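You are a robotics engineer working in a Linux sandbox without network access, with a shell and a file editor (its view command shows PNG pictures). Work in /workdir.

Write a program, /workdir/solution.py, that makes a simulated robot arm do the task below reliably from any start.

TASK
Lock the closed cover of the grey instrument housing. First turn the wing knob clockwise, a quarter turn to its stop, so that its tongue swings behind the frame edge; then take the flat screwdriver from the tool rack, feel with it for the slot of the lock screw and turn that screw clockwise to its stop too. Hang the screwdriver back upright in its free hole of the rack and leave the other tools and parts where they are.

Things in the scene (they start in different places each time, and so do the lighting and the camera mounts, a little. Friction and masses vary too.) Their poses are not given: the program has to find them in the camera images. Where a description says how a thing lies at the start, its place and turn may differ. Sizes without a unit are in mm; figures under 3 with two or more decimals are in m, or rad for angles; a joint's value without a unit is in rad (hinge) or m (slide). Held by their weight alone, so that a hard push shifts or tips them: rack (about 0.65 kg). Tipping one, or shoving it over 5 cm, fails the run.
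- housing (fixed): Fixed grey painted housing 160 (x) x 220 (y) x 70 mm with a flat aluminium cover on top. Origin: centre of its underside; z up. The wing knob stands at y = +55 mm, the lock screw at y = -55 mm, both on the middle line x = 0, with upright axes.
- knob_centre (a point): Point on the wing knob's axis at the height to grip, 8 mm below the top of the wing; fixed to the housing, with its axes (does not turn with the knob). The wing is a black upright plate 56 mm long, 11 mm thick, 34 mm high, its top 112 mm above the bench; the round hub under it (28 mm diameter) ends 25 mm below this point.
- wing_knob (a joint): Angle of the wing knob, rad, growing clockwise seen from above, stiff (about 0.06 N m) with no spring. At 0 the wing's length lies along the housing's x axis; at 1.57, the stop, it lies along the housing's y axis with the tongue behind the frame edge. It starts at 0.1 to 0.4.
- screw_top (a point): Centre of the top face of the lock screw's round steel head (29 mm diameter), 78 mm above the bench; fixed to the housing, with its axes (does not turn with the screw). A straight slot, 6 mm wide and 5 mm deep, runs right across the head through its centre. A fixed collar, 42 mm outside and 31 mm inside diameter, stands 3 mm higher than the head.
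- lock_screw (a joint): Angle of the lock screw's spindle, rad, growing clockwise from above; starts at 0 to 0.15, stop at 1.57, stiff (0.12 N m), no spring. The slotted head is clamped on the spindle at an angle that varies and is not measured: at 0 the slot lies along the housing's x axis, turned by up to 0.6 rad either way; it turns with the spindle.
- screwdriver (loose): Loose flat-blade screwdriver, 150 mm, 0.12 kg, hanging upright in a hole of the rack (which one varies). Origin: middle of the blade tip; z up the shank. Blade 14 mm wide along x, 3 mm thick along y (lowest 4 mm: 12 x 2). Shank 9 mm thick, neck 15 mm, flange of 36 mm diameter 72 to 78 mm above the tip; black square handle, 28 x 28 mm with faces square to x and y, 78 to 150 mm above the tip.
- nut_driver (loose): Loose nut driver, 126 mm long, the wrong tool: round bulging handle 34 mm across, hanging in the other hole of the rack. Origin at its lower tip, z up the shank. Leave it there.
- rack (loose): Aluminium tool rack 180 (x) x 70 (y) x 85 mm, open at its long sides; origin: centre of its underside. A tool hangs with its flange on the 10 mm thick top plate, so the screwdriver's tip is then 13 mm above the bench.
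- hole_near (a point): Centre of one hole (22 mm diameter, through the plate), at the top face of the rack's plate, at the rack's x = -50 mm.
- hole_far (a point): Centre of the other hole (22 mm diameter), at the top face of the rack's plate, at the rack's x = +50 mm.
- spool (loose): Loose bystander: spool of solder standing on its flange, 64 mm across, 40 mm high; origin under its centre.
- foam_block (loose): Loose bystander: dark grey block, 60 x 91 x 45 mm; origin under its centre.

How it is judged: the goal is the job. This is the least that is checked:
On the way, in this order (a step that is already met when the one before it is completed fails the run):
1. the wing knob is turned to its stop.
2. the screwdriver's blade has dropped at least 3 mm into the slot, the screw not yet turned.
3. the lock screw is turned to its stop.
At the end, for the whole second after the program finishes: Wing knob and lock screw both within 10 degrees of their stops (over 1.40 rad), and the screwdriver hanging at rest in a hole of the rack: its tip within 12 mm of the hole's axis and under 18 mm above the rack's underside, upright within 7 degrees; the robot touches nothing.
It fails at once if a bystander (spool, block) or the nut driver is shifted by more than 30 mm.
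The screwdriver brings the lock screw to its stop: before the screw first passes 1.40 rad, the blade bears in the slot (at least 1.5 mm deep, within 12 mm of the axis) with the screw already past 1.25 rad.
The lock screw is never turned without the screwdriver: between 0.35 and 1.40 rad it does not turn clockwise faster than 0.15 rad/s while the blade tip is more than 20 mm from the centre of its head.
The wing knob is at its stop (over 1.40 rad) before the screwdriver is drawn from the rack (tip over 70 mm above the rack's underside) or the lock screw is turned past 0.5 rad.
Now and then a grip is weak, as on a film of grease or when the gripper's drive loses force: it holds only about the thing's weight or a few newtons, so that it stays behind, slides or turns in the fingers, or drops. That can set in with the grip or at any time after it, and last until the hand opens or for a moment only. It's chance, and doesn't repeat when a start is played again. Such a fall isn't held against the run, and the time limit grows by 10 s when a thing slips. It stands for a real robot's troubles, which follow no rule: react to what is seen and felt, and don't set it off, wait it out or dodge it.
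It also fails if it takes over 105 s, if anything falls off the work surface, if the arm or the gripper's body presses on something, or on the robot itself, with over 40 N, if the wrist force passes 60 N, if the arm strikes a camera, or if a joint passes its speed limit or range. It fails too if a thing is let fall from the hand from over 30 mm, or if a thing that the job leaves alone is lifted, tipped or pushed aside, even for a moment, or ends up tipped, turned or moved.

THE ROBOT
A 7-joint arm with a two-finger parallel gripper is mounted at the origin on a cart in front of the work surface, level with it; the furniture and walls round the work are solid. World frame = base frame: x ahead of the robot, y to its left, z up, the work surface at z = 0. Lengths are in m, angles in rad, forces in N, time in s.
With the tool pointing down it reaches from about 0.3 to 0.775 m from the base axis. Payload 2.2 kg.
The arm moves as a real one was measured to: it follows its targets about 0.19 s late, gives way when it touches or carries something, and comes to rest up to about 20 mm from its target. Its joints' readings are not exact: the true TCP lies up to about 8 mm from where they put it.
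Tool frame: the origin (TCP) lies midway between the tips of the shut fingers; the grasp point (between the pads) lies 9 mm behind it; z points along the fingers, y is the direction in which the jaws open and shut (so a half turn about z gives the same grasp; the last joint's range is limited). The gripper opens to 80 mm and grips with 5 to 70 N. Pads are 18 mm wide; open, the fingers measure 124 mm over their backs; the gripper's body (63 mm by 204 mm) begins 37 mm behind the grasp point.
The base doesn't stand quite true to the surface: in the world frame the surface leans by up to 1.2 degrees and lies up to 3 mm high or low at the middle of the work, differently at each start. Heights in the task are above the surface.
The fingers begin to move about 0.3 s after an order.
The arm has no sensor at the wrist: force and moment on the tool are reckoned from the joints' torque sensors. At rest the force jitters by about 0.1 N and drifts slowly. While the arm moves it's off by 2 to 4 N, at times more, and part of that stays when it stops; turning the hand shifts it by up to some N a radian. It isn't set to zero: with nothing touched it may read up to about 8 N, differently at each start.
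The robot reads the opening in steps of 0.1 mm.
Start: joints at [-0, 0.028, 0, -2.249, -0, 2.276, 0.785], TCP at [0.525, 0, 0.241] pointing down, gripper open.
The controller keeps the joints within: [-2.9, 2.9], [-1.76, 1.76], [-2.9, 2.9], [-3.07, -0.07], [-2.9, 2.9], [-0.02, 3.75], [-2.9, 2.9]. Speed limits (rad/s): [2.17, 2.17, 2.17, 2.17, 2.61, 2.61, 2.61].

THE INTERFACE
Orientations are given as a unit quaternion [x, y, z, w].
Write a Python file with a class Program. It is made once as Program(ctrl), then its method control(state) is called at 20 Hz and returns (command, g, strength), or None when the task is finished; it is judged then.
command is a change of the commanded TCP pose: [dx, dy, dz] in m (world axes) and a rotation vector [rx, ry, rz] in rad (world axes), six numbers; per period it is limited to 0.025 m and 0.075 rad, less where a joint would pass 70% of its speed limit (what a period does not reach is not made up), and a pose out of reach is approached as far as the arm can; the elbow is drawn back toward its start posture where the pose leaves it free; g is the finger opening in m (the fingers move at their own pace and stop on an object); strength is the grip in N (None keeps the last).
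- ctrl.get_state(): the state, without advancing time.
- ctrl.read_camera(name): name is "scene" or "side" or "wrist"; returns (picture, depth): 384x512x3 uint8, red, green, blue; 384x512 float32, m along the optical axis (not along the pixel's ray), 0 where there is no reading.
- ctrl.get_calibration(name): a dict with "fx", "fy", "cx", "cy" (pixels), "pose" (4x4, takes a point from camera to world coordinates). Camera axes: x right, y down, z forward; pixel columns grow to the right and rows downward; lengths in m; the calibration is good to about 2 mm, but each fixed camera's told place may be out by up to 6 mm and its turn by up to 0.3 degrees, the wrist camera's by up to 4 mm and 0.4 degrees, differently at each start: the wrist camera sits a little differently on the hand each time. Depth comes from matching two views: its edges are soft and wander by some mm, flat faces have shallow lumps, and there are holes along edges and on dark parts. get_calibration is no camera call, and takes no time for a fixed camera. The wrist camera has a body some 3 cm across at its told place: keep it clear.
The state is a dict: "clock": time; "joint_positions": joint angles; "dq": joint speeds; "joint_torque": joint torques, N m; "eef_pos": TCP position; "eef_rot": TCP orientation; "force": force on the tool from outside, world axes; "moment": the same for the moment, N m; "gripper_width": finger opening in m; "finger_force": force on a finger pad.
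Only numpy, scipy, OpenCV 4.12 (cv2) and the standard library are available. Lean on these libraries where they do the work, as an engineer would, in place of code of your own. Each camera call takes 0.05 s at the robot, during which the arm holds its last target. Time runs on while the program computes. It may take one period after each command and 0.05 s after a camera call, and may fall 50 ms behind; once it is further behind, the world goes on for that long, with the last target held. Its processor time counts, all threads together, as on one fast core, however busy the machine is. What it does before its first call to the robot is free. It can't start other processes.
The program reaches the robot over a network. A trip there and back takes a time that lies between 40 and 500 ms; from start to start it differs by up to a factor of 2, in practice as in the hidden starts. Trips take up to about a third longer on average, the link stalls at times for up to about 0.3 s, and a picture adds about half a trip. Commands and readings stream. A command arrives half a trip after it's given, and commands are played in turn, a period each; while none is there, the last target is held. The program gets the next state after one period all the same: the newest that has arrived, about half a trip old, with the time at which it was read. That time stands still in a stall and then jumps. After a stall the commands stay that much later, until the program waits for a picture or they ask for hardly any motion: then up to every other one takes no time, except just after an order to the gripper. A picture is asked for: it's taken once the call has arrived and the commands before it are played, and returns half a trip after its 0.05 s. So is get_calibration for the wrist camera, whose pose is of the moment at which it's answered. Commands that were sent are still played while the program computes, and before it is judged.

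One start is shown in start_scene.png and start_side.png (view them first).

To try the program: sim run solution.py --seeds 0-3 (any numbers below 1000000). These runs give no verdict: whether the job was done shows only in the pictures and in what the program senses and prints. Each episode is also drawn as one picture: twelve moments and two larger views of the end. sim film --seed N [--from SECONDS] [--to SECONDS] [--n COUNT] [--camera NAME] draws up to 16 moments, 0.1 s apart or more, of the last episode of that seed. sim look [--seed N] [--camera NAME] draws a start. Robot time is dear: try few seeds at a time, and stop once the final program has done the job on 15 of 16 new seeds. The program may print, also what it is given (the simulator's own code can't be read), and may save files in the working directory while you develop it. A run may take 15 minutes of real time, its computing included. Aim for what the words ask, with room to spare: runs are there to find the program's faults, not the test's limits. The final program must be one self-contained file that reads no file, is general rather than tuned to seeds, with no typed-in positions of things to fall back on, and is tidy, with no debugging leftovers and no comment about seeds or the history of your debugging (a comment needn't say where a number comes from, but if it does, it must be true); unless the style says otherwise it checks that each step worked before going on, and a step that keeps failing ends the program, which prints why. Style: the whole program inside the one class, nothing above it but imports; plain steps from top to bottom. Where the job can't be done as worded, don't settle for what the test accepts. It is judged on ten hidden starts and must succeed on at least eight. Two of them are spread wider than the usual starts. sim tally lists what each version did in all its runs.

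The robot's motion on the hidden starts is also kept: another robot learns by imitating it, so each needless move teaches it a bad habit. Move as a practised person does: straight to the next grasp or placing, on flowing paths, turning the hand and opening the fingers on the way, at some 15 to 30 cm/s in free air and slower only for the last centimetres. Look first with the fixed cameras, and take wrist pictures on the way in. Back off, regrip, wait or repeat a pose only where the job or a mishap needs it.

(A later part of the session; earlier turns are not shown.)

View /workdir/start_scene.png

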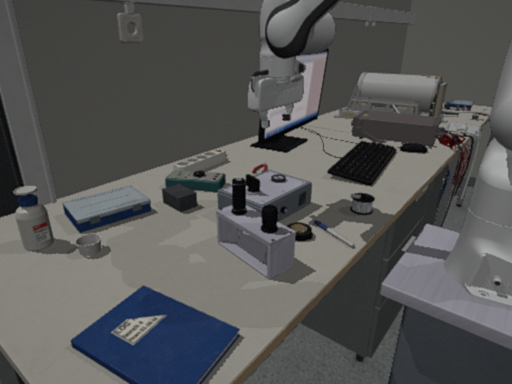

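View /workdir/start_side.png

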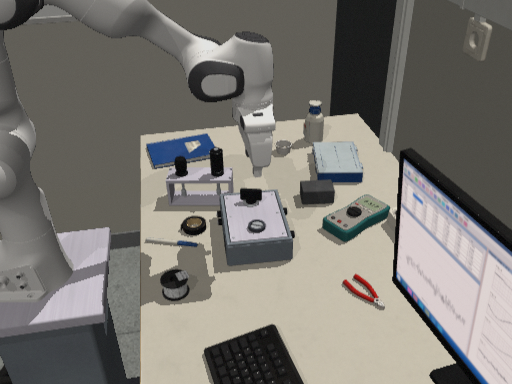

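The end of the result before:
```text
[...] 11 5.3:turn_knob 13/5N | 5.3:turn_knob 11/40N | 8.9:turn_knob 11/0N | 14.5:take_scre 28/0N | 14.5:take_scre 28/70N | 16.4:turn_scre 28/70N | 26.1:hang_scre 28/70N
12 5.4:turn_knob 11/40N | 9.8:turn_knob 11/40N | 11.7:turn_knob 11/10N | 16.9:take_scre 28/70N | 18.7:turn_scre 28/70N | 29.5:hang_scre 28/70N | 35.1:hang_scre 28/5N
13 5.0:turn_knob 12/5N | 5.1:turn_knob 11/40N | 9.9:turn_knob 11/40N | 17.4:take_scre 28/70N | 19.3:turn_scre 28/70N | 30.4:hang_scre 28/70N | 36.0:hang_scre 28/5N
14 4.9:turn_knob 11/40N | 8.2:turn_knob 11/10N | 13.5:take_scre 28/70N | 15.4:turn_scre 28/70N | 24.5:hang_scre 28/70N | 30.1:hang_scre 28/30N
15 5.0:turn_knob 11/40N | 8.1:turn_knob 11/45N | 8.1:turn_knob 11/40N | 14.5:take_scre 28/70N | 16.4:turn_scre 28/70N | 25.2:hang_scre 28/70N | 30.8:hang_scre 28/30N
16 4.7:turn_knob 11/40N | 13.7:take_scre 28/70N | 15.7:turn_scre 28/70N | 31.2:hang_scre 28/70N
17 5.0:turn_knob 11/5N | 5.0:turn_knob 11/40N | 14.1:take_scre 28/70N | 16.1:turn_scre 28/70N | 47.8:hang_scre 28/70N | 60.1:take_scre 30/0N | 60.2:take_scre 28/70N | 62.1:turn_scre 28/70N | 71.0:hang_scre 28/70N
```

```bash
cd /workdir; grep '^seed.*ran\|wing d' out.txt | cut -c1-70; python3 - <<'E'
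from plot import *
import pickle
r=[]
for s in (16,17,6,11,15,12):
    L,V=pickle.load(open('/workdir/data/s%s.pkl'%s,'rb'));t0=[l['clock'] for l in L if 'screw/turn_to' in l['ph']][0];L=[l for l in L if t0-1.5<l['clock']<t0+4];g=lambda k:np.array([l[k] for l in L])
    r.append(np.hstack([plot(g('clock'),np.c_[g('moment')[:,2],g('dq')[:,6]/2],w=640,name=str(s)),plot(g('clock'),g('force')-g('force')[0],w=640),plot(g('clock'),(g('eef_pos')-g('eef_pos')[29]).clip(-.004,.004)*1e3,w=640)]))
cv2.imwrite('t.png',np.vstack(r))
L,V=pickle.load(open('/workdir/data/s7.pkl','rb'))
for l in L:
    if 14.9<l['clock']<15.8: print('%.2f'%l['clock'],l['eef_pos'][2].round(3),round(l['gripper_width'],4),round(l['finger_force'],1),l['ph'])
E
python3 vw.py 0,1,2 12 13
```

View /workdir/t.png

View /workdir/a.png

```text
seed 6: ran (35.23 s, 1.02 s of it while the program computed)
    3.1 wing d [ 0.9 -1.6  6.7] left 80.7 dist 110.3
    8.7 wing d [-0.4  0.4 -0.2] left 0.5 dist 110.6
seed 7: ran (39.1 s, 1.02 s of it while the program computed)
    3.5 wing d [ 8.9 -5.7  4.9] left 65.2 dist 110.0
    9.0 wing d [-0.3  0.5 -0.5] left -0.1 dist 110.4
seed 8: ran (33.64 s, 0.63 s of it while the program computed)
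    3.0 wing d [4.4 3.2 4.6] left 71.0 dist 110.1
    8.3 wing d [-0.2  0.7 -0.2] left 0.2 dist 110.8
seed 9: ran (34.74 s, 0.97 s of it while the program computed)
    3.1 wing d [10.4 -2.   4.8] left 66.6 dist 110.0
    8.5 wing d [-0.5  0.5  0.2] left 1.0 dist 110.6
seed 10: ran (35.75 s, 1.0 s of it while the program computed)
    3.2 wing d [ 9.  -6.8  5.2] left 65.4 dist 109.8
    9.3 wing d [-0.2  0.6 -0.5] left 1.0 dist 110.3
seed 11: ran (34.96 s, 0.97 s of it while the program computed)
    3.3 wing d [ 8.8 -0.8  4. ] left 70.5 dist 109.7
    9.6 wing d [-0.   1.   0.1] left 0.3 dist 110.7
seed 12: ran (38.63 s, 1.03 s of it while the program computed)
    3.6 wing d [10.9  4.   6.9] left 62.9 dist 110.9
    8.4 wing d [-1.1 -0.1 -0.5] left 6.3 dist 110.5
    12.2 wing d [-1.1  0.1 -0.5] left 0.2 dist 110.6
seed 13: ran (39.08 s, 0.98 s of it while the program computed)
    3.3 wing d [9.5 1.9 5.1] left 77.2 dist 110.1
    8.5 wing d [-0.4  0.5 -0.3] left 7.0 dist 110.4
    12.2 wing d [-0.5  0.7  0.1] left 0.8 dist 110.6
seed 14: ran (33.31 s, 1.01 s of it while the program computed)
    3.1 wing d [4.4 5.4 5. ] left 69.5 dist 110.5
    8.7 wing d [-0.6  0.4  0.4] left -0.0 dist 111.1
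seed 15: ran (33.93 s, 0.66 s of it while the program computed)
    3.1 wing d [8.7 5.  1.4] left 76.6 dist 110.5
    9.4 wing d [-0.5 -0.   0.1] left 0.7 dist 110.3
seed 16: ran (39.92 s, 0.65 s of it while the program computed)
    2.9 wing d [6.8 5.6 8.1] left 77.7 dist 110.2
    8.6 wing d [-0.4  0.3 -0.4] left 0.2 dist 110.5
seed 17: ran (80.43 s, 0.7 s of it while the program computed)
    3.2 wing d [ 9.4 -0.2  4.6] left 66.3 dist 110.0
    9.0 wing d [-0.4  0.9 -0.5] left -0.2 dist 110.8
14.94 0.147 0.0276 69.9 take_screwdriver/glide
14.97 0.149 0.0276 69.9 take_screwdriver/glide
15.04 0.155 0.0277 52.4 take_screwdriver/glide
15.09 0.16 0.028 10.1 take_screwdriver/glide
15.12 0.163 0.028 7.4 take_screwdriver/glide
15.19 0.172 0.028 6.3 take_screwdriver/glide
15.22 0.175 0.028 6.3 take_screwdriver/glide
15.28 0.183 0.0194 0.0 take_screwdriver/glide
15.34 0.19 0.0079 0.0 take_screwdriver/glide
15.38 0.196 0.0033 0.0 take_screwdriver/glide
15.43 0.203 0.0011 0.0 take_screwdriver/glide
15.49 0.211 0.0004 0.0 take_screwdriver/glide
15.53 0.216 0.0004 0.0 take_screwdriver/glide
15.58 0.224 0.0004 0.0 take_screwdriver/glide
15.63 0.228 0.0004 0.0 take_screwdriver/glide
15.69 0.229 0.0004 0.0 take_screwdriver/glide
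15.72 0.229 0.0004 0.0 take_screwdriver/glide
15.78 0.227 0.0008 0.0 take_screwdriver/glide
12 [-0.0016  0.0003  0.0013]
13 [-0.0003 -0.0015  0.0011]
```

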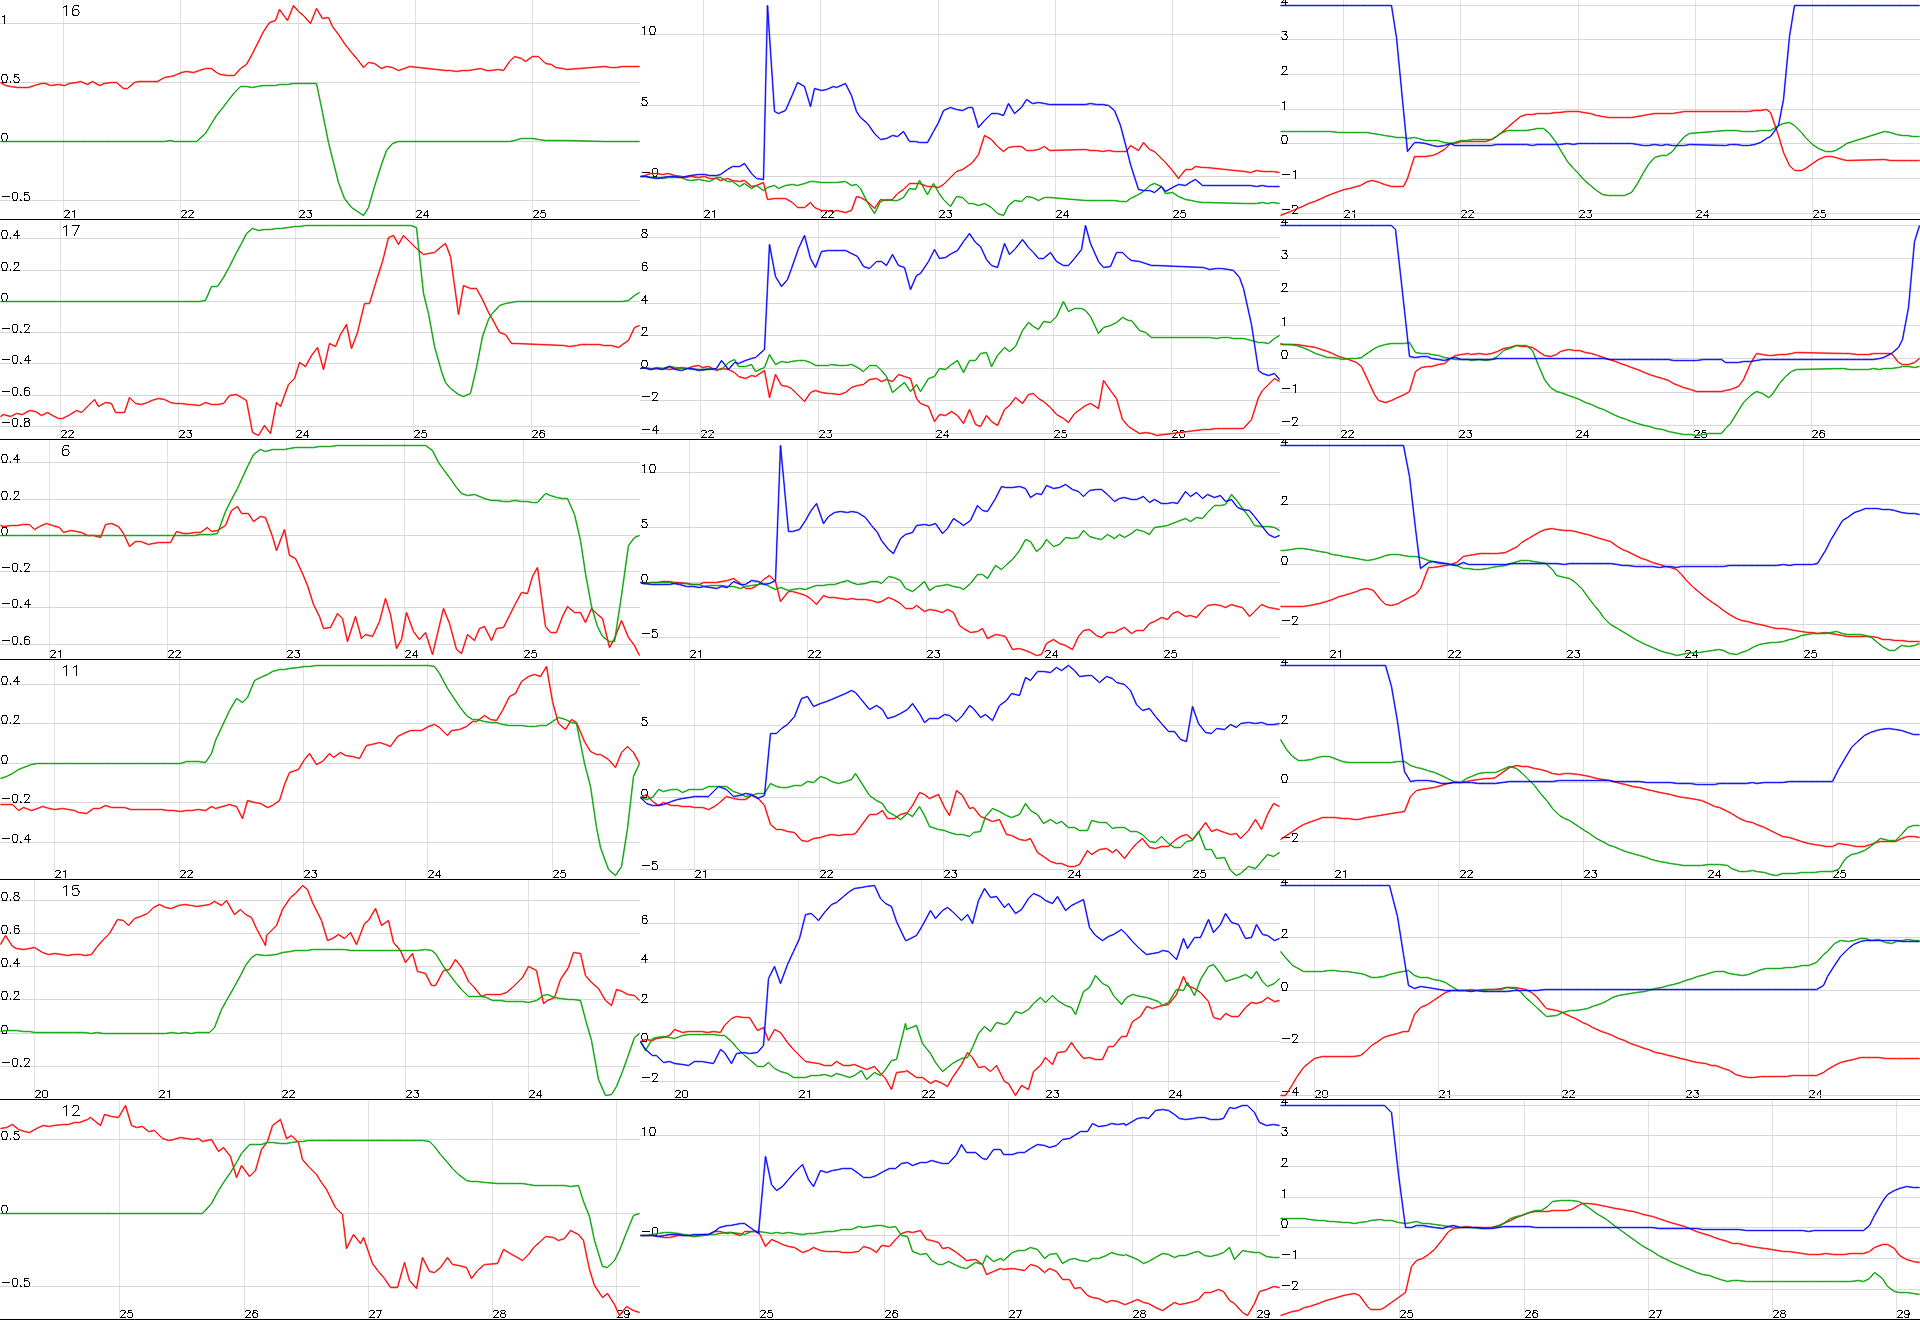

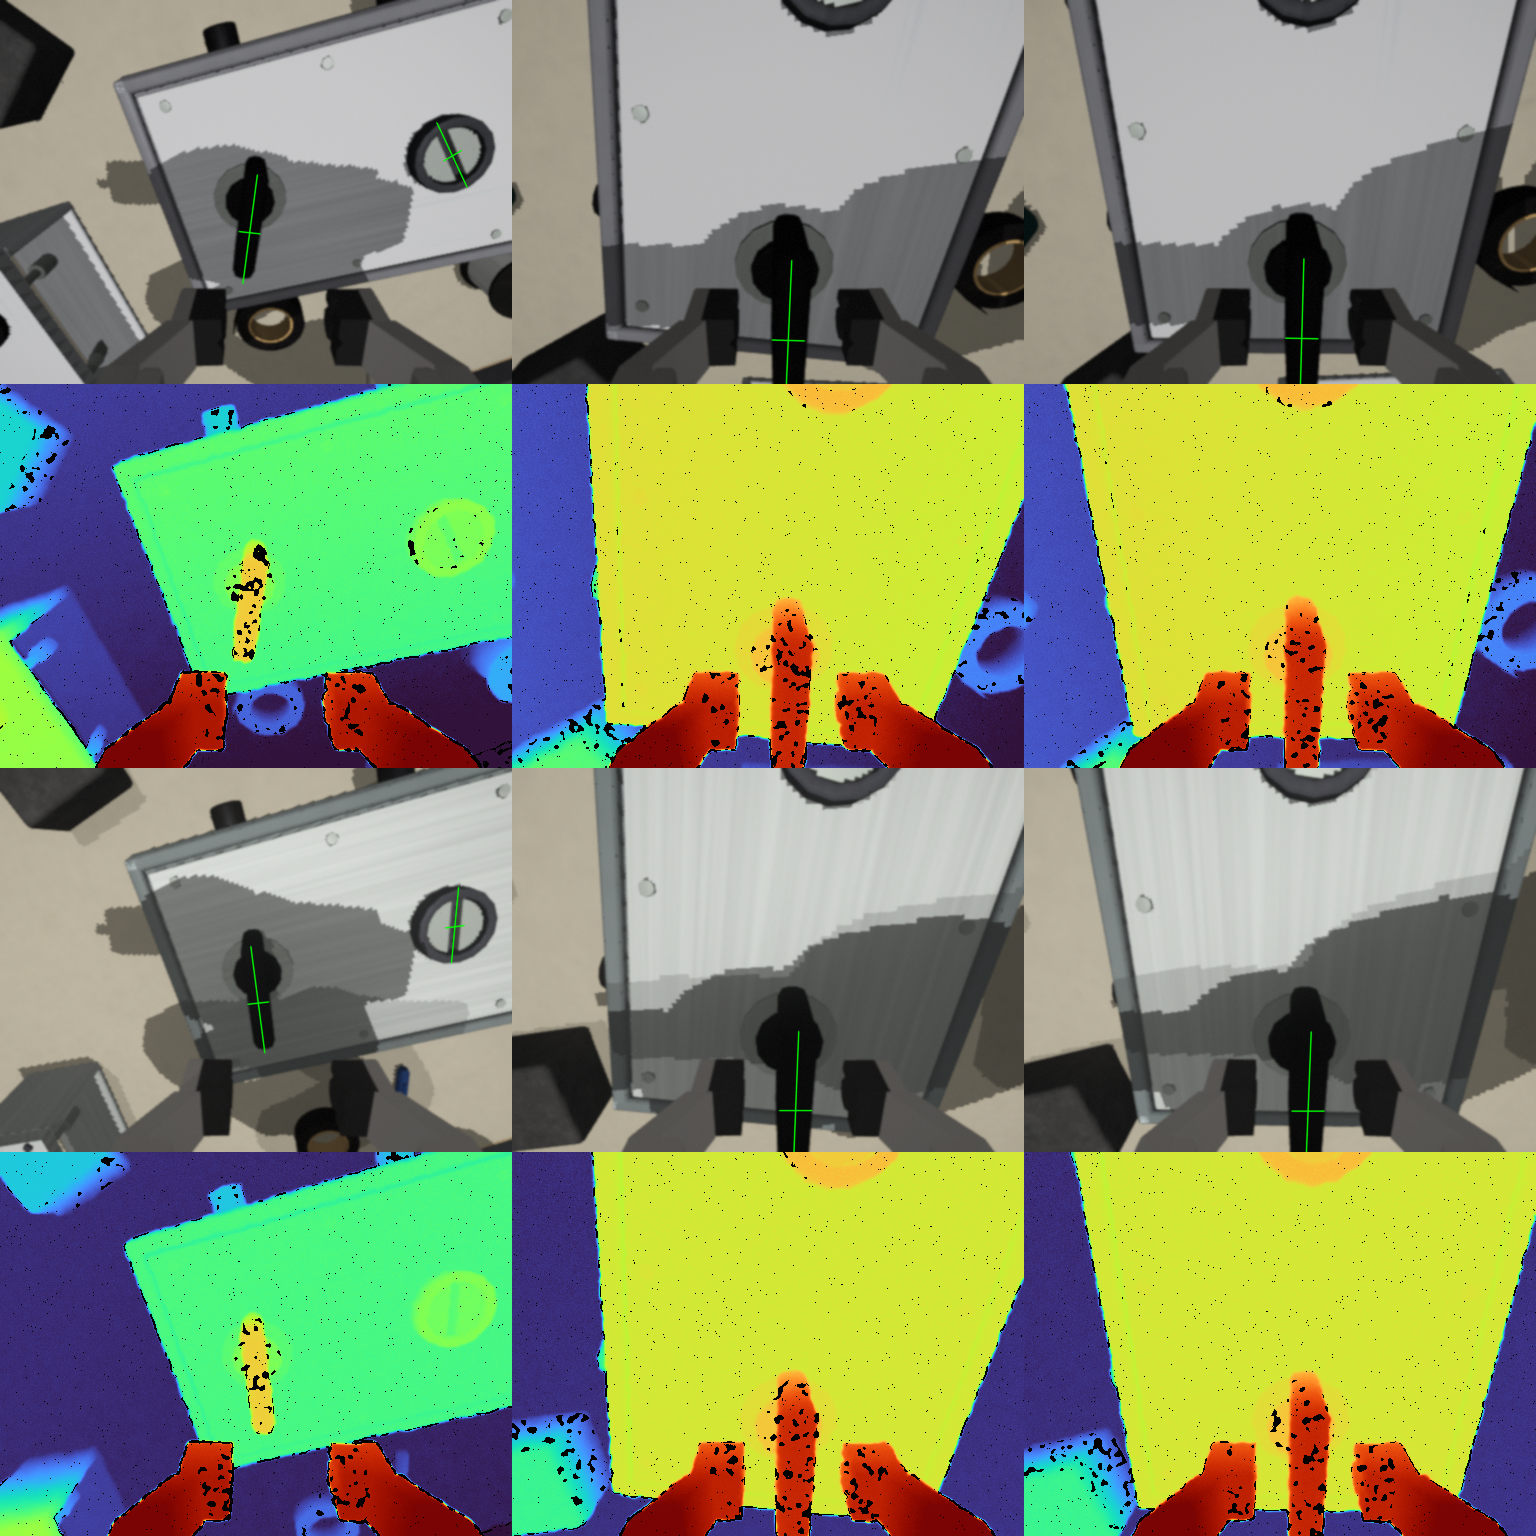

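```bash
cd /workdir; cat > e4.py <<'E'
from ed import Ed
e=Ed()
e.rep("from collections import deque\n\n","")
e.rep("from scipy.spatial.transform","from scipy.spatial import KDTree\nfrom scipy.spatial.transform")
e.rep("SCREW_SWEEP = 2.2","SCREW_SWEEP = 2.1")
e.rep("        self.other_hole = centre - offset + self.PLATE * self.UP\n","")
e.fn('job','''
    def job(self):
        self.survey()
        yield from self.turn_knob()
        lost = False
        for _ in range(5):
            try:
                if lost:
                    yield from self.recover_screwdriver()
                    lost = False
                if not self.screw_locked:
                    yield from self.take_screwdriver()
                    yield from self.turn_screw()
                    yield from self.hang_screwdriver()
                if self.screw_locked:
                    print("Done: the knob and the screw are at their stops, the screwdriver hangs in the rack.")
                    return
            except self.Slipped:
                print("The screwdriver slipped out of the fingers.")
                lost = True
        raise self.Failed("the screwdriver keeps slipping")
''')
e.rep('''        points = np.vstack([self.fixed_view("side"), self.fixed_view("scene")])
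''','''        points, _ = self.fixed_views()
        self.first_points = points.copy()
''')
e.rep('''            yield from self.grip(40.0)
            if 0.008 < self.state["gripper_width"] < 0.016:
                yield from self.turn_to_stop(grasp, sweep - 0.04, sweep + 0.12, creep=0.18, ease=0.02)
''','''            if (yield from self.grip(0.011, 40.0)):
                yield from self.turn_to_stop(grasp, sweep + 0.06, ease=0.06)
''')
e.fn('take_screwdriver','''
    def take_screwdriver(self):
        above = self.hole + self.OVER_HANDLE * self.UP
        rise = np.append(self.aim_pos[:2], max(self.aim_pos[2], self.knob[2] + 0.035))
        yaw = self.nearest(self.rack_yaw, np.pi, 0.0)
        self.opening = 0.052
        yield from self.glide([rise, self.short_of(above, rise, 0.13, above[2]), above],
                              self.pointing_down(yaw, self.plate_up), turn_legs=[1, 2])
        yield from self.settle()
        handle, handle_yaw = self.see_handle(self.wrist_view())
        up = self.plate_up
        self.hole = handle - (self.HANDLE_TOP - self.PLATE) * up

        grasp = handle - self.HANDLE_BITE * up
        rot = self.pointing_down(self.nearest(handle_yaw, np.pi / 2, yaw), up)
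        yield from self.glide([handle + 0.01 * up, grasp], rot, 0.15, turn_legs=[0])
        if not (yield from self.grip(self.HANDLE_WIDTH, 70.0)):
            yield from self.regrip()
        self.holding, self.lean = True, 0.0
        yield from self.glide([grasp + 0.075 * up, grasp + (self.CARRY - 0.013) * up], speeds=[0.12, 0.2])
        self.see_tool(self.wrist_view())
        self.see_blade()
''')
e.fn('turn_screw','''
    def turn_screw(self):
        """Locks the screw, unless the screwdriver has shifted so far that it must be taken afresh."""
        misses = 0
        for _ in range(5):
            if not self.held_well():
                return
            yaw = self.choose_yaw(self.slot_yaw + self.blade_yaw, np.pi, self.screw, self.SCREW_SWEEP - self.screw_turn())
            yield from self.carry(self.screw + 0.02 * self.cover_up, yaw, self.cover_up)
            view = self.wrist_view()
            self.see_tool(view)
            self.see_screw(view)
            if not self.held_well():
                return

            up, yaw = self.cover_up, self.nearest(self.slot_yaw + self.blade_yaw, np.pi, yaw)
            aside = (0.0, 0.0, 0.002, -0.002, 0.0)[misses]
            slot = self.screw + aside * self.heading(yaw - self.blade_yaw + np.pi / 2)
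            pos, rot = self.tool_pose(slot, yaw, up)
            yield from self.glide([pos + 0.004 * up], rot, speeds=0.1)
            yield from self.settle(0.001)
            yield from self.press(up, 0.02)
            depth = (pos - self.pos) @ up
            if 0.0038 < depth < 0.008:
                firm = yield from self.turn_to_stop(slot, self.SCREW_SWEEP - max(self.screw_turn(), 0.0), ease=0.25)
                yield from self.settle(np.inf, correct=False)
                view = self.wrist_view()
                self.see_tool(view)
                self.see_screw(view)
                self.screw_locked = firm and self.screw_turn() > 1.33
            else:
                print(f"The blade is not seated in the slot (depth {1000 * depth:.1f} mm).")
                misses += 1
            if not self.grips_firmly():
                yield from self.regrip()
            if self.screw_locked:
                return
        yield from self.hang_screwdriver()
        raise self.Failed("the lock screw does not reach its stop")
''')
e.fn('hang_screwdriver','''
    def hang_screwdriver(self, yaw=None):
        if yaw is None:
            yaw = self.within_range(self.yaw(), self.hole)
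        for _ in range(4):
            yield from self.carry(self.hole + 0.03 * self.plate_up, yaw, self.plate_up)
            view = self.wrist_view()
            self.see_tool(view)
            self.see_hole(view)
            up = self.plate_up
            pos, rot = self.tool_pose(self.hole - self.FLANGE_LOW * up, yaw, up)
            way = [pos + (self.FLANGE_LOW + 0.012) * up, pos + 0.003 * up]
            if (yield from self.glide(way, rot, [0.07, 0.11], turn_legs=[0], guard=7.0)):
                yield from self.press(up, 0.008)
            if (self.pos - pos) @ up < 0.004:
                break
            print("The screwdriver caught on the rack.")
        else:
            raise self.Failed("the screwdriver does not go into its hole")
        self.holding = False
        yield from self.release(0.052)
        yield from self.glide([self.hole + self.OVER_HANDLE * up], speeds=0.2)
        if abs(self.lean) > 0.2:
            yield from self.glide([self.aim_pos], self.pointing_down(yaw, up))
        yield from self.settle()
        if not self.hangs(self.wrist_view()):
            raise self.Failed("the screwdriver does not hang straight in its hole")

    def recover_screwdriver(self):
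        """Sees to it that a screwdriver that left the fingers hangs in the rack again."""
        self.opening = 0.056
        rise = np.append(self.aim_pos[:2], max(self.aim_pos[2], self.hole[2] + self.OVER_HANDLE))
        yield from self.glide([rise], self.pointing_down(self.yaw(), self.UP))
        yield from self.settle()
        if np.linalg.norm((rise - self.hole)[:2]) < 0.06 and self.hangs(self.wrist_view()):
            return

        place = self.find_fallen()
        yield from self.glide([np.append(place[:2], 0.24)], self.pointing_down(self.within_range(self.yaw(), place), self.UP))
        yield from self.settle()
        grasp, rot = self.plan_pickup(*self.see_fallen(self.wrist_view(), place))
        before = grasp - rot.apply([0.0, 0.0, 0.05])
        yield from self.glide([np.append(before[:2], 0.24), before, grasp], rot, [0.28, 0.2, 0.08], turn_legs=[0])
        if not (yield from self.grip(self.HANDLE_WIDTH, 70.0)):
            yield from self.regrip()
        self.holding = True
        yield from self.glide([np.append(grasp[:2], 0.28)], speeds=0.2)
        self.see_tool(self.wrist_view())
        yield from self.hang_screwdriver(self.nearest(self.rack_yaw + np.pi / 2, np.pi, self.middle_yaw(self.hole)))
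''')
e.fn('grip','''
    def grip(self, width, strength):
        """Shuts the fingers while the hand comes to rest. True if they hold a thing of that width firmly."""
        start = self.state["gripper_width"]
        self.opening, self.strength = 0.0, strength
        for _ in range(32):
            yield self.command(self.aim_pos, self.aim_rot, correct=self.state["gripper_width"] > start - 0.002)
            if self.grips_firmly() and abs(self.state["gripper_width"] - width) < 0.002:
                return True
        return False

    def regrip(self):
        """Renews a poor grip on the handle while something else bears the screwdriver's weight."""
        print("The grip on the screwdriver is poor; gripping again.")
        self.aim_pos = self.pos
        for _ in range(2):
            yield from self.release(0.038)
            if (yield from self.grip(self.HANDLE_WIDTH, 70.0)):
                return
        yield from self.release(0.056)
        self.holding = False
        raise self.Slipped
''')
e.rep("            yield from self.hold(self.PERIOD)\n","            yield self.command(self.aim_pos, self.aim_rot)\n")
e.rep("        yield from self.hold(0.25)\n","        for _ in range(4):\n            yield self.command(self.aim_pos, self.aim_rot)\n")
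e.fn('hold','')
e.fn('turn_to_stop','''
    def turn_to_stop(self, pivot, sweep, ease):
        """Turns clockwise about pivot until the springy arm bears on the stop, then eases off.

        True if the grip stayed firm all the way.
        """
        pos, rot, firm = self.aim_pos, self.aim_rot, True
        steady = np.linspace(0.0, sweep, int(sweep / (1.0 * self.PERIOD)) + 2)
        for angle in self.smooth(np.concatenate([steady, np.full(11, sweep), [sweep - ease]])):
            turn = Rotation.from_rotvec(-angle * self.cover_up)
            yield self.command(pivot + turn.apply(pos - pivot), turn * rot)
            firm = firm and self.grips_firmly()
        return firm

    def grips_firmly(self):
        return self.state["finger_force"] > 0.5 * self.strength

    def held_well(self):
        """Whether the screwdriver sits deep and straight enough in the fingers to drive the screw."""
        return self.tip[2] < self.TOOL_LENGTH - 0.014 and abs(self.lean) < 0.15

    def check_hold(self):
        if self.holding and self.state["gripper_width"] < self.HANDLE_WIDTH - 0.006:
            self.holding = False
            raise self.Slipped

    def screw_turn(self):
        """How far the slot was last seen to have turned clockwise since the start."""
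        return self.nearest(self.first_slot_yaw - self.slot_yaw, np.pi, 0.7)
''')
e.between('''        if self.holding and self.state["gripper_width"] < self.HANDLE_WIDTH - 0.008''','        inverse =','        self.check_hold()\n')
e.fn('carry','''
    def carry(self, tip, yaw, up):
        """Brings the screwdriver's tip to a place, over whatever stands between."""
        start = self.aim_pos
        pos, rot = self.tool_pose(tip, yaw, up)
        if np.linalg.norm((pos - start)[:2]) < 0.04:
            yield from self.glide([pos], rot, 0.12)
        else:
            height = self.hole[2] - self.PLATE + self.CARRY + (pos - tip)[2]
            rise = np.append(start[:2], max(start[2], height - 0.01))
            yield from self.glide([rise, self.short_of(pos, start, 0.03, height), pos], rot, turn_legs=[1, 2])
        yield from self.settle()
''')
e.rep("np.arange(-5, np.ceil(times[-1] / self.PERIOD) + 7)","np.arange(np.ceil(times[-1] / self.PERIOD) + 1)")
e.rep('''convolve1d(path, np.hanning(15) / 7.0, axis=0, mode="nearest")''','self.smooth(path)')
e.rep('''    def settle(self, tolerance, correct''','''    @staticmethod
    def smooth(path):
        """The same path with a gentle start, rounded corners and a gentle end."""
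        padded = path[np.clip(np.arange(-5, len(path) + 6), 0, len(path) - 1)]
        return convolve1d(padded, np.hanning(15) / 7.0, axis=0, mode="nearest")

    def settle(self, tolerance=0.01, correct''')
e.rep("self.settle(0.01)","self.settle()")
e.fn('settle','''
    def settle(self, tolerance=0.01, correct=True):
        """Waits, for a short while at most, until the hand (or the tool's tip) rests where it should."""
        point, calm = self.tip if self.holding else np.zeros(3), 0
        for _ in range(30):
            yield self.command(self.aim_pos, self.aim_rot, correct)
            calm = calm + (self.state["clock"] > self.last_clock) if self.slower_than(0.006) else 0
            error = self.pos + self.rot.apply(point) - self.aim_pos - self.aim_rot.apply(point)
            if calm >= 2 and np.linalg.norm(error) < tolerance:
                return
''')
e.rep("    SCREW_SWEEP =","    OVER_HANDLE = HANDLE_TOP - PLATE + 0.04  # from the rack's plate to where the hand looks at the handle\n    SCREW_SWEEP =")
e.fn('fixed_view','''
    @staticmethod
    def black(picture):
        grey = cv2.cvtColor(picture, cv2.COLOR_RGB2GRAY)
        return grey < 0.3 * np.percentile(grey[::4, ::4], 80)

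    def fixed_views(self):
        """Both fixed cameras' points within reach, with z as the height above the bench, and which are black."""
        clouds, blacks = [], []
        for name in ("side", "scene"):
            picture, depth = self.ctrl.read_camera(name)
            lens = self.ctrl.get_calibration(name)
            points = (self.rays(lens, depth.shape) * depth[..., None]) @ lens["pose"][:3, :3].T + lens["pose"][:3, 3]
            x, y, z = np.moveaxis(points, 2, 0)
            keep = (depth > 0) & (x > 0.2) & (x * x + y * y < 0.88 ** 2) & (z > -0.05) & (z < 0.2)
            points = points[keep]
            plane = self.fit_plane(points[::4], 0.0, (0.025, 0.012, 0.006, 0.004))
            points[:, 2] -= points[:, :2] @ plane[:2] + plane[2]
            clouds.append(points)
            blacks.append(self.black(picture)[keep])
        return np.vstack(clouds), np.concatenate(blacks)

    def find_fallen(self):
        """Where the most black lies that was not there at the start."""
        points, black = self.fixed_views()
        off_wing = (np.hypot(*(points - self.knob)[:, :2].T) > 0.04)
        points = points[black & off_wing & (points[:, 2] > 0.01) & (points[:, 2] < 0.135)]
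        points = points[KDTree(self.first_points).query(points)[0] > 0.008]
        if len(points) < 20:
            raise self.Failed("the fallen screwdriver is not seen")
        return points[KDTree(points).query_ball_point(points, 0.03, return_length=True).argmax()]
''')
e.fn('wrist_view','''
    def wrist_view(self):
        """A wrist picture: its points in the world, the camera's place, and which points are black."""
        picture, self.depth = self.ctrl.read_camera("wrist")
        self.take_state(self.ctrl.get_state())
        self.check_hold()
        eye = self.pos + self.rot.apply(self.mount_pos)
        seen = self.depth > 0
        points = (self.wrist_rays[seen] * self.depth[seen, None]) @ (self.rot * self.mount_rot).as_matrix().T + eye
        return points, eye, self.black(picture)[seen]
''')
e.rep('''    def see_hole(''','''    def hangs(self, view):
        """Whether the handle's top stands over the hole, as high as when the flange rests on the plate."""
        try:
            handle, _ = self.see_handle(view)
        except self.Failed:
            return False
        offset = handle - self.hole - (self.HANDLE_TOP - self.PLATE) * self.plate_up
        return np.linalg.norm(offset[:2]) < 0.01 and abs(offset[2]) < 0.005

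    def see_hole(''')
e.rep("heights[use] < -0.004","heights[use] < -0.003")
e.fn('see_tool','''
    def see_tool(self, view):
        """Measures the held screwdriver's lean and tip in the hand, by its handle's face, flange and shank."""
        points = self.rot.inv().apply(view[0] - self.pos)
        points = points[(np.abs(points[:, 1]) < 0.009) & (np.linalg.norm(points, axis=1) < 0.16)]
        for band, end in ((0.008, 0.022), (0.003, 0.022), (0.0015, 0.06), (0.0008, 0.06)):
            out, _, along = Rotation.from_euler("y", -self.lean).apply(points).T
            face = (along > -0.022) & (along < end)
            face &= np.abs(out - self.densest(out[face])) < band
            self.lean += np.arctan(np.polyfit(along[face], out[face], 1)[0])
        upright = Rotation.from_euler("y", -self.lean)
        (out, side, along), eye = upright.apply(points).T, upright.apply(self.mount_pos)
        axis = np.median(out[face]) - self.HANDLE_WIDTH / 2
        flange = self.densest(along[(out > axis + 0.0153) & (out < axis + 0.0175) & (along > 0.02) & (along < 0.075)])
        shank = (along > flange + 0.04) & (along < flange + 0.064) & (np.abs(out - axis) < 0.009)
        sides = eye[1] + (side[shank] - eye[1]) * (eye[0] - axis) / (eye[0] - out[shank])
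        aside = np.clip(sides.mean(), -0.001, 0.001) if len(sides) > 50 else 0.0
        self.tip = upright.inv().apply([axis, aside, flange + self.FLANGE_HIGH])
''')
e.t+='''
    # ------------------------------------------------------- a fallen screwdriver

    def see_fallen(self, view, place):
        """The lying handle's centre, the direction to the tip, and the points of everything else."""
        points, _, black = view
        near = black & (np.linalg.norm(points - place, axis=1) < 0.075) & (points[:, 2] > self.hole[2] - self.PLATE + 0.012)
        if near.sum() < 200:
            raise self.Failed("the wrist camera does not find the fallen screwdriver")
        handle = points[near][::1 + near.sum() // 500]
        half = np.array([self.TOOL_LENGTH - self.FLANGE_LOW, self.HANDLE_WIDTH, self.HANDLE_WIDTH]) / 2

        def misfit(pose):
            local = Rotation.from_euler("xyz", pose[3:]).inv().apply(handle - pose[:3])
            return (np.abs(local) - half).max(axis=1) / 0.002

        centre = np.median(handle[np.linalg.norm(handle - place, axis=1) < 0.05], axis=0) - 0.012 * self.UP
        fits = [least_squares(misfit, [*centre, 0.0, 0.0, yaw], x_scale=np.repeat([0.002, 0.1], 3), loss="cauchy", max_nfev=25)
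                for yaw in np.arange(6) * np.pi / 6]
        fit = min(fits, key=lambda fit: fit.cost)
        axis = Rotation.from_euler("xyz", fit.x[3:]).apply([1.0, 0.0, 0.0])
        centre = fit.x[:3] + axis * np.percentile((handle[np.abs(fit.fun) < 1.5] - fit.x[:3]) @ axis, [2, 98]).mean()

        along, radius = (points - centre) @ axis, np.linalg.norm(np.cross(points - centre, axis), axis=1)
        slender = (radius < 0.008) * 2.0 - (radius < 0.014)
        if np.sum(slender * np.sign(along) * (np.abs(np.abs(along) - 0.075) < 0.025)) < 0:
            axis, along = -axis, -along
        return centre, axis, points[(radius > 0.024) | (along < -0.048) | (along > 0.12)]

    def plan_pickup(self, centre, axis, others):
        """A free grasp of the lying handle, the hand leaning along it so that it can be hung upright."""
        yaw = self.within_range(self.nearest(self.bearing(axis), 2 * np.pi, self.middle_yaw(centre)), centre)
        for self.lean in np.radians([45, 55, 65, 75]):
            rot = self.pointing_down(yaw, self.UP) * Rotation.from_euler("y", np.arccos(-axis[2]) - self.lean)
            grasp = centre - 0.01 * axis + 0.002 * self.UP + rot.apply([0.0, 0.0, 0.009])
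            hits = 0
            for lift in (0.0, 0.04, 0.08):
                local = rot.inv().apply(others[::3] - grasp - lift * self.UP)
                x, y, z = np.abs(local[:, 0]), np.abs(local[:, 1]), local[:, 2]
                fingers, body = (x < 0.012) & (y < 0.045) & (z < -0.008), (x < 0.036) & (y < 0.106) & (z < -0.042)
                hits += np.sum(fingers | body | (np.linalg.norm(local - self.mount_pos, axis=1) < 0.03))
            if hits < 15:
                return grasp, rot
        raise self.Failed("there is no room to pick up the fallen screwdriver")
'''
e.save()
E
python3 e4.py
python3 - <<'E'
t=open('/workdir/wrap.txt').read()
t=t.replace("'turn',np.degrees(r)","'turn',str(r)")
t+='''    def black(s,p): s.picture=p; return _Base.black(p)
    def see_fallen(s,v,p):
        r=super().see_fallen(v,p); s.handle=r[0]+.014*s.UP; s.handle_yaw=s.bearing(r[1]); s._p('FALLEN',p*1e3,r[0]*1e3,r[1]*100); return r
    def plan_pickup(s,*a):
        r=super().plan_pickup(*a); s._p('LEAN',np.degrees(s.lean)); return r
'''
open('/workdir/wrap.txt','w').write(t)
E
cat > x.txt <<'E'
    _n=0; _done=False
    def command(s,*a,**k):
        if s.holding and hasattr(s,'blade_yaw') and not s._done:
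            s._n+=1
            if s._n==[16,24,32,70][s._id%4]: s.opening=.034; s._p('DROP',s._n)
            if s.state['gripper_width']>.032: s.opening=0; s._done=True
        return super().command(*a,**k)
E
bash go.sh 12-17 x.txt | grep -v 'screw d.*turned 0.0'; grep drawn out.txt
```

```text
seed 12: stopped at 27.32 s: the program stopped with an error, or used up its computing time (27.32 s, 0.58 s of it while the program computed)
  peaks : {'wrist_N': 7.94, 'joint_speed': 0.48}
    Traceback (most recent call last):
      File "/workdir/dev.py", line 793, in control
        r=super().control(st) if st['clock']<s.CAP else None
          ~~~~~~~~~~~~~~~^^^^
      File "/workdir/dev.py", line 60, in control
        return next(self.steps), self.opening, self.strength
               ~~~~^^^^^^^^^^^^
      File "/workdir/dev.py", line 81, in job
        yield from self.hang_screwdriver()
      File "/workdir/dev.py", line 200, in hang_screwdriver
        yaw = self.within_range(self.yaw(), self.hole)
              ^^^^^^^^^^^^^^^^^
    AttributeError: 'Program' object has no attribute 'within_range'
    3.1 wing d [12.4  3.8  6.6] left 62.2 dist 110.8
    7.4 turn True 68.6 seat 0
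    8.4 wing d [-0.2  0.2 -0.1] left -0.6 dist 110.9
    11.2 handle d [11.1 -0.1  4. ] 3.5
    14.9 tool [ -1.4   0.1 119. ] -0.5
    17.4 tool [ -0.8  -0.2 118.8] -0.2
    17.4 screw d [ 1.5 -0.2  0.7] turned 1.1
    18.6 DROP 70
    The blade is not seated in the slot (depth 10.9 mm).
    21.3 tool [ -2.5  -0.4 113.3] -0.6
    21.3 screw d [-0.1 -0.1 -0. ] turned 1.6
    26.6 turn True 108.4 seat [3.  0.3 5.5]
    27.3 tool [ -1.7   0.1 113.3] -0.3
    27.3 screw d [ 0.7 -1.  -0.1] turned 90.6
seed 13: stopped at 39.44 s: the program stopped with an error, or used up its computing time (39.44 s, 0.92 s of it while the program computed)
  peaks : {'wrist_N': 15.02, 'joint_speed': 0.62}
    Traceback (most recent call last):
      File "/workdir/dev.py", line 793, in control
        r=super().control(st) if st['clock']<s.CAP else None
          ~~~~~~~~~~~~~~~^^^^
      File "/workdir/dev.py", line 60, in control
        return next(self.steps), self.opening, self.strength
               ~~~~^^^^^^^^^^^^
      File "/workdir/dev.py", line 81, in job
        yield from self.hang_screwdriver()
      File "/workdir/dev.py", line 200, in hang_screwdriver
        yaw = self.within_range(self.yaw(), self.hole)
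              ^^^^^^^^^^^^^^^^^
    AttributeError: 'Program' object has no attribute 'within_range'
    3.4 wing d [11.8  2.   5.1] left 75.3 dist 110.2
    7.9 turn True 82.0 seat 0
    8.9 wing d [-0.3  0.5 -0.4] left 1.1 dist 110.7
    11.8 handle d [11.8  3.   8.8] 22.2
    15.8 tool [  0.1  -0.6 118.5] 0.1
    19.4 tool [  0.6  -0.6 118.6] 0.2
    19.4 screw d [ 0.8 -0.6 -0. ] turned 0.5
    19.6 DROP 70
    The blade is not seated in the slot (depth -5.2 mm).
    24.7 tool [  5.3  -1.  130.6] 1.8
    24.7 screw d [ 0.3 -0.2  0.1] turned 0.1
    30.5 turn True 112.7 seat [-1.3  0.5  6.6]
    31.2 tool [  5.7  -1.  131.1] 2.0
    31.2 screw d [ 0.4  0.1 -0.3] turned 15.7
    33.8 tool [  5.4  -1.  130.7] 1.8
    33.8 screw d [-0.7  0.2  0.5] turned 19.5
    38.8 turn True 90.3 seat [-1.4  1.2  6.8]
    39.4 tool [  4.3  -1.  130.8] 1.4
    39.4 screw d [ 1.2 -0.2 -0.3] turned 84.5
seed 14: stopped at 27.36 s: the program stopped with an error, or used up its computing time (27.36 s, 0.6 s of it while the program computed)
  peaks : {'wrist_N': 7.45, 'joint_speed': 0.44}
    Traceback (most recent call last):
      File "/workdir/dev.py", line 793, in control
        r=super().control(st) if st['clock']<s.CAP else None
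          ~~~~~~~~~~~~~~~^^^^
      File "/workdir/dev.py", line 60, in control
        return next(self.steps), self.opening, self.strength
               ~~~~^^^^^^^^^^^^
      File "/workdir/dev.py", line 81, in job
        yield from self.hang_screwdriver()
      File "/workdir/dev.py", line 200, in hang_screwdriver
        yaw = self.within_range(self.yaw(), self.hole)
              ^^^^^^^^^^^^^^^^^
    AttributeError: 'Program' object has no attribute 'within_range'
    2.8 wing d [6.9 5.2 5. ] left 68.2 dist 110.4
    7.1 turn True 73.1 seat 0
    8.1 wing d [-0.8  0.4  0.5] left 0.1 dist 111.0
    10.8 handle d [ 5.6 -3.2  2.7] -29.1
    14.7 tool [  0.2  -0.4 118.5] 0.2
    17.3 tool [  0.1  -0.4 118.5] 0.2
    17.3 screw d [ 0.5  0.  -0.2] turned -0.0
    18.4 DROP 70
    The blade is not seated in the slot (depth 2.8 mm).
    21.4 tool [ -1.5  -0.9 120.9] -0.1
    21.4 screw d [-0.1 -0.4  0.2] turned -2.5
    26.8 turn True 109.9 seat [1.8 1.1 5.3]
    27.3 tool [ -0.8  -0.5 120.9] 0.1
    27.3 screw d [ 0.7 -0.4 -0.1] turned 81.5
seed 15: stopped at 20.13 s: the program stopped with an error, or used up its computing time (20.13 s, 0.59 s of it while the program computed)
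  peaks : {'wrist_N': 4.78, 'joint_speed': 0.65}
    Traceback (most recent call last):
      File "/workdir/dev.py", line 793, in control
        r=super().control(st) if st['clock']<s.CAP else None
          ~~~~~~~~~~~~~~~^^^^
      File "/workdir/dev.py", line 60, in control
        return next(self.steps), self.opening, self.strength
               ~~~~^^^^^^^^^^^^
      File "/workdir/dev.py", line 76, in job
        yield from self.recover_screwdriver()
      File "/workdir/dev.py", line 235, in recover_screwdriver
        yield from self.glide([np.append(place[:2], 0.24)], self.pointing_down(self.within_range(self.yaw(), place), self.UP))
                                                                               ^^^^^^^^^^^^^^^^^
    AttributeError: 'Program' object has no attribute 'within_range'
    3.1 wing d [9.1 4.9 1.3] left 75.8 dist 110.4
    7.7 turn True 80.9 seat 0
    9.0 wing d [-0.8  0.1  0.1] left -0.0 dist 110.2
    12.1 handle d [11.3  8.7  3.7] 22.1
    15.9 tool [ -0.    0.7 118.2] -0.1
    17.5 DROP 32
    The screwdriver slipped out of the fingers.
seed 16: ran (19.81 s, 0.61 s of it while the program computed)
  peaks : {'wrist_N': 2.38, 'joint_speed': 0.38}
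    3.0 wing d [6.8 5.5 8.1] left 78.0 dist 110.4
    7.5 turn True 81.4 seat 0
    8.5 wing d [-0.5  0.7  0.5] left -0.3 dist 110.9
    11.7 handle d [5.8 2.2 7.2] 14.4
    15.5 tool [  0.5  -0.1 118.5] 0.1
    17.0 DROP 32
    Stopped: the wrist camera does not see what should be in front of it
seed 17: stopped at 19.83 s: the program stopped with an error, or used up its computing time (19.83 s, 0.57 s of it while the program computed)
  peaks : {'wrist_N': 3.58, 'joint_speed': 0.62}
    Traceback (most recent call last):
      File "/workdir/dev.py", line 793, in control
        r=super().control(st) if st['clock']<s.CAP else None
          ~~~~~~~~~~~~~~~^^^^
      File "/workdir/dev.py", line 60, in control
        return next(self.steps), self.opening, self.strength
               ~~~~^^^^^^^^^^^^
      File "/workdir/dev.py", line 76, in job
        yield from self.recover_screwdriver()
      File "/workdir/dev.py", line 235, in recover_screwdriver
        yield from self.glide([np.append(place[:2], 0.24)], self.pointing_down(self.within_range(self.yaw(), place), self.UP))
                                                                               ^^^^^^^^^^^^^^^^^
    AttributeError: 'Program' object has no attribute 'within_range'
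    3.2 wing d [ 7.7 -5.2  4.7] left 67.6 dist 110.0
    7.6 turn True 72.6 seat 0
    8.8 wing d [-0.1  0.8 -0.2] left -0.4 dist 110.8
    12.0 handle d [ 4.2  0.2 11.6] -15.3
    15.9 tool [ -0.7  -0.3 118.7] -0.1
    16.6 DROP 16
    The screwdriver slipped out of the fingers.
6 run
seed 12 drawn, picture: /workdir/pics/film_40_12.png
seed 13 drawn, picture: /workdir/pics/film_40_13.png
seed 14 drawn, picture: /workdir/pics/film_40_14.png
seed 15 drawn, picture: /workdir/pics/film_40_15.png
seed 16 drawn, picture: /workdir/pics/film_40_16.png
seed 17 drawn, picture: /workdir/pics/film_40_17.png
```

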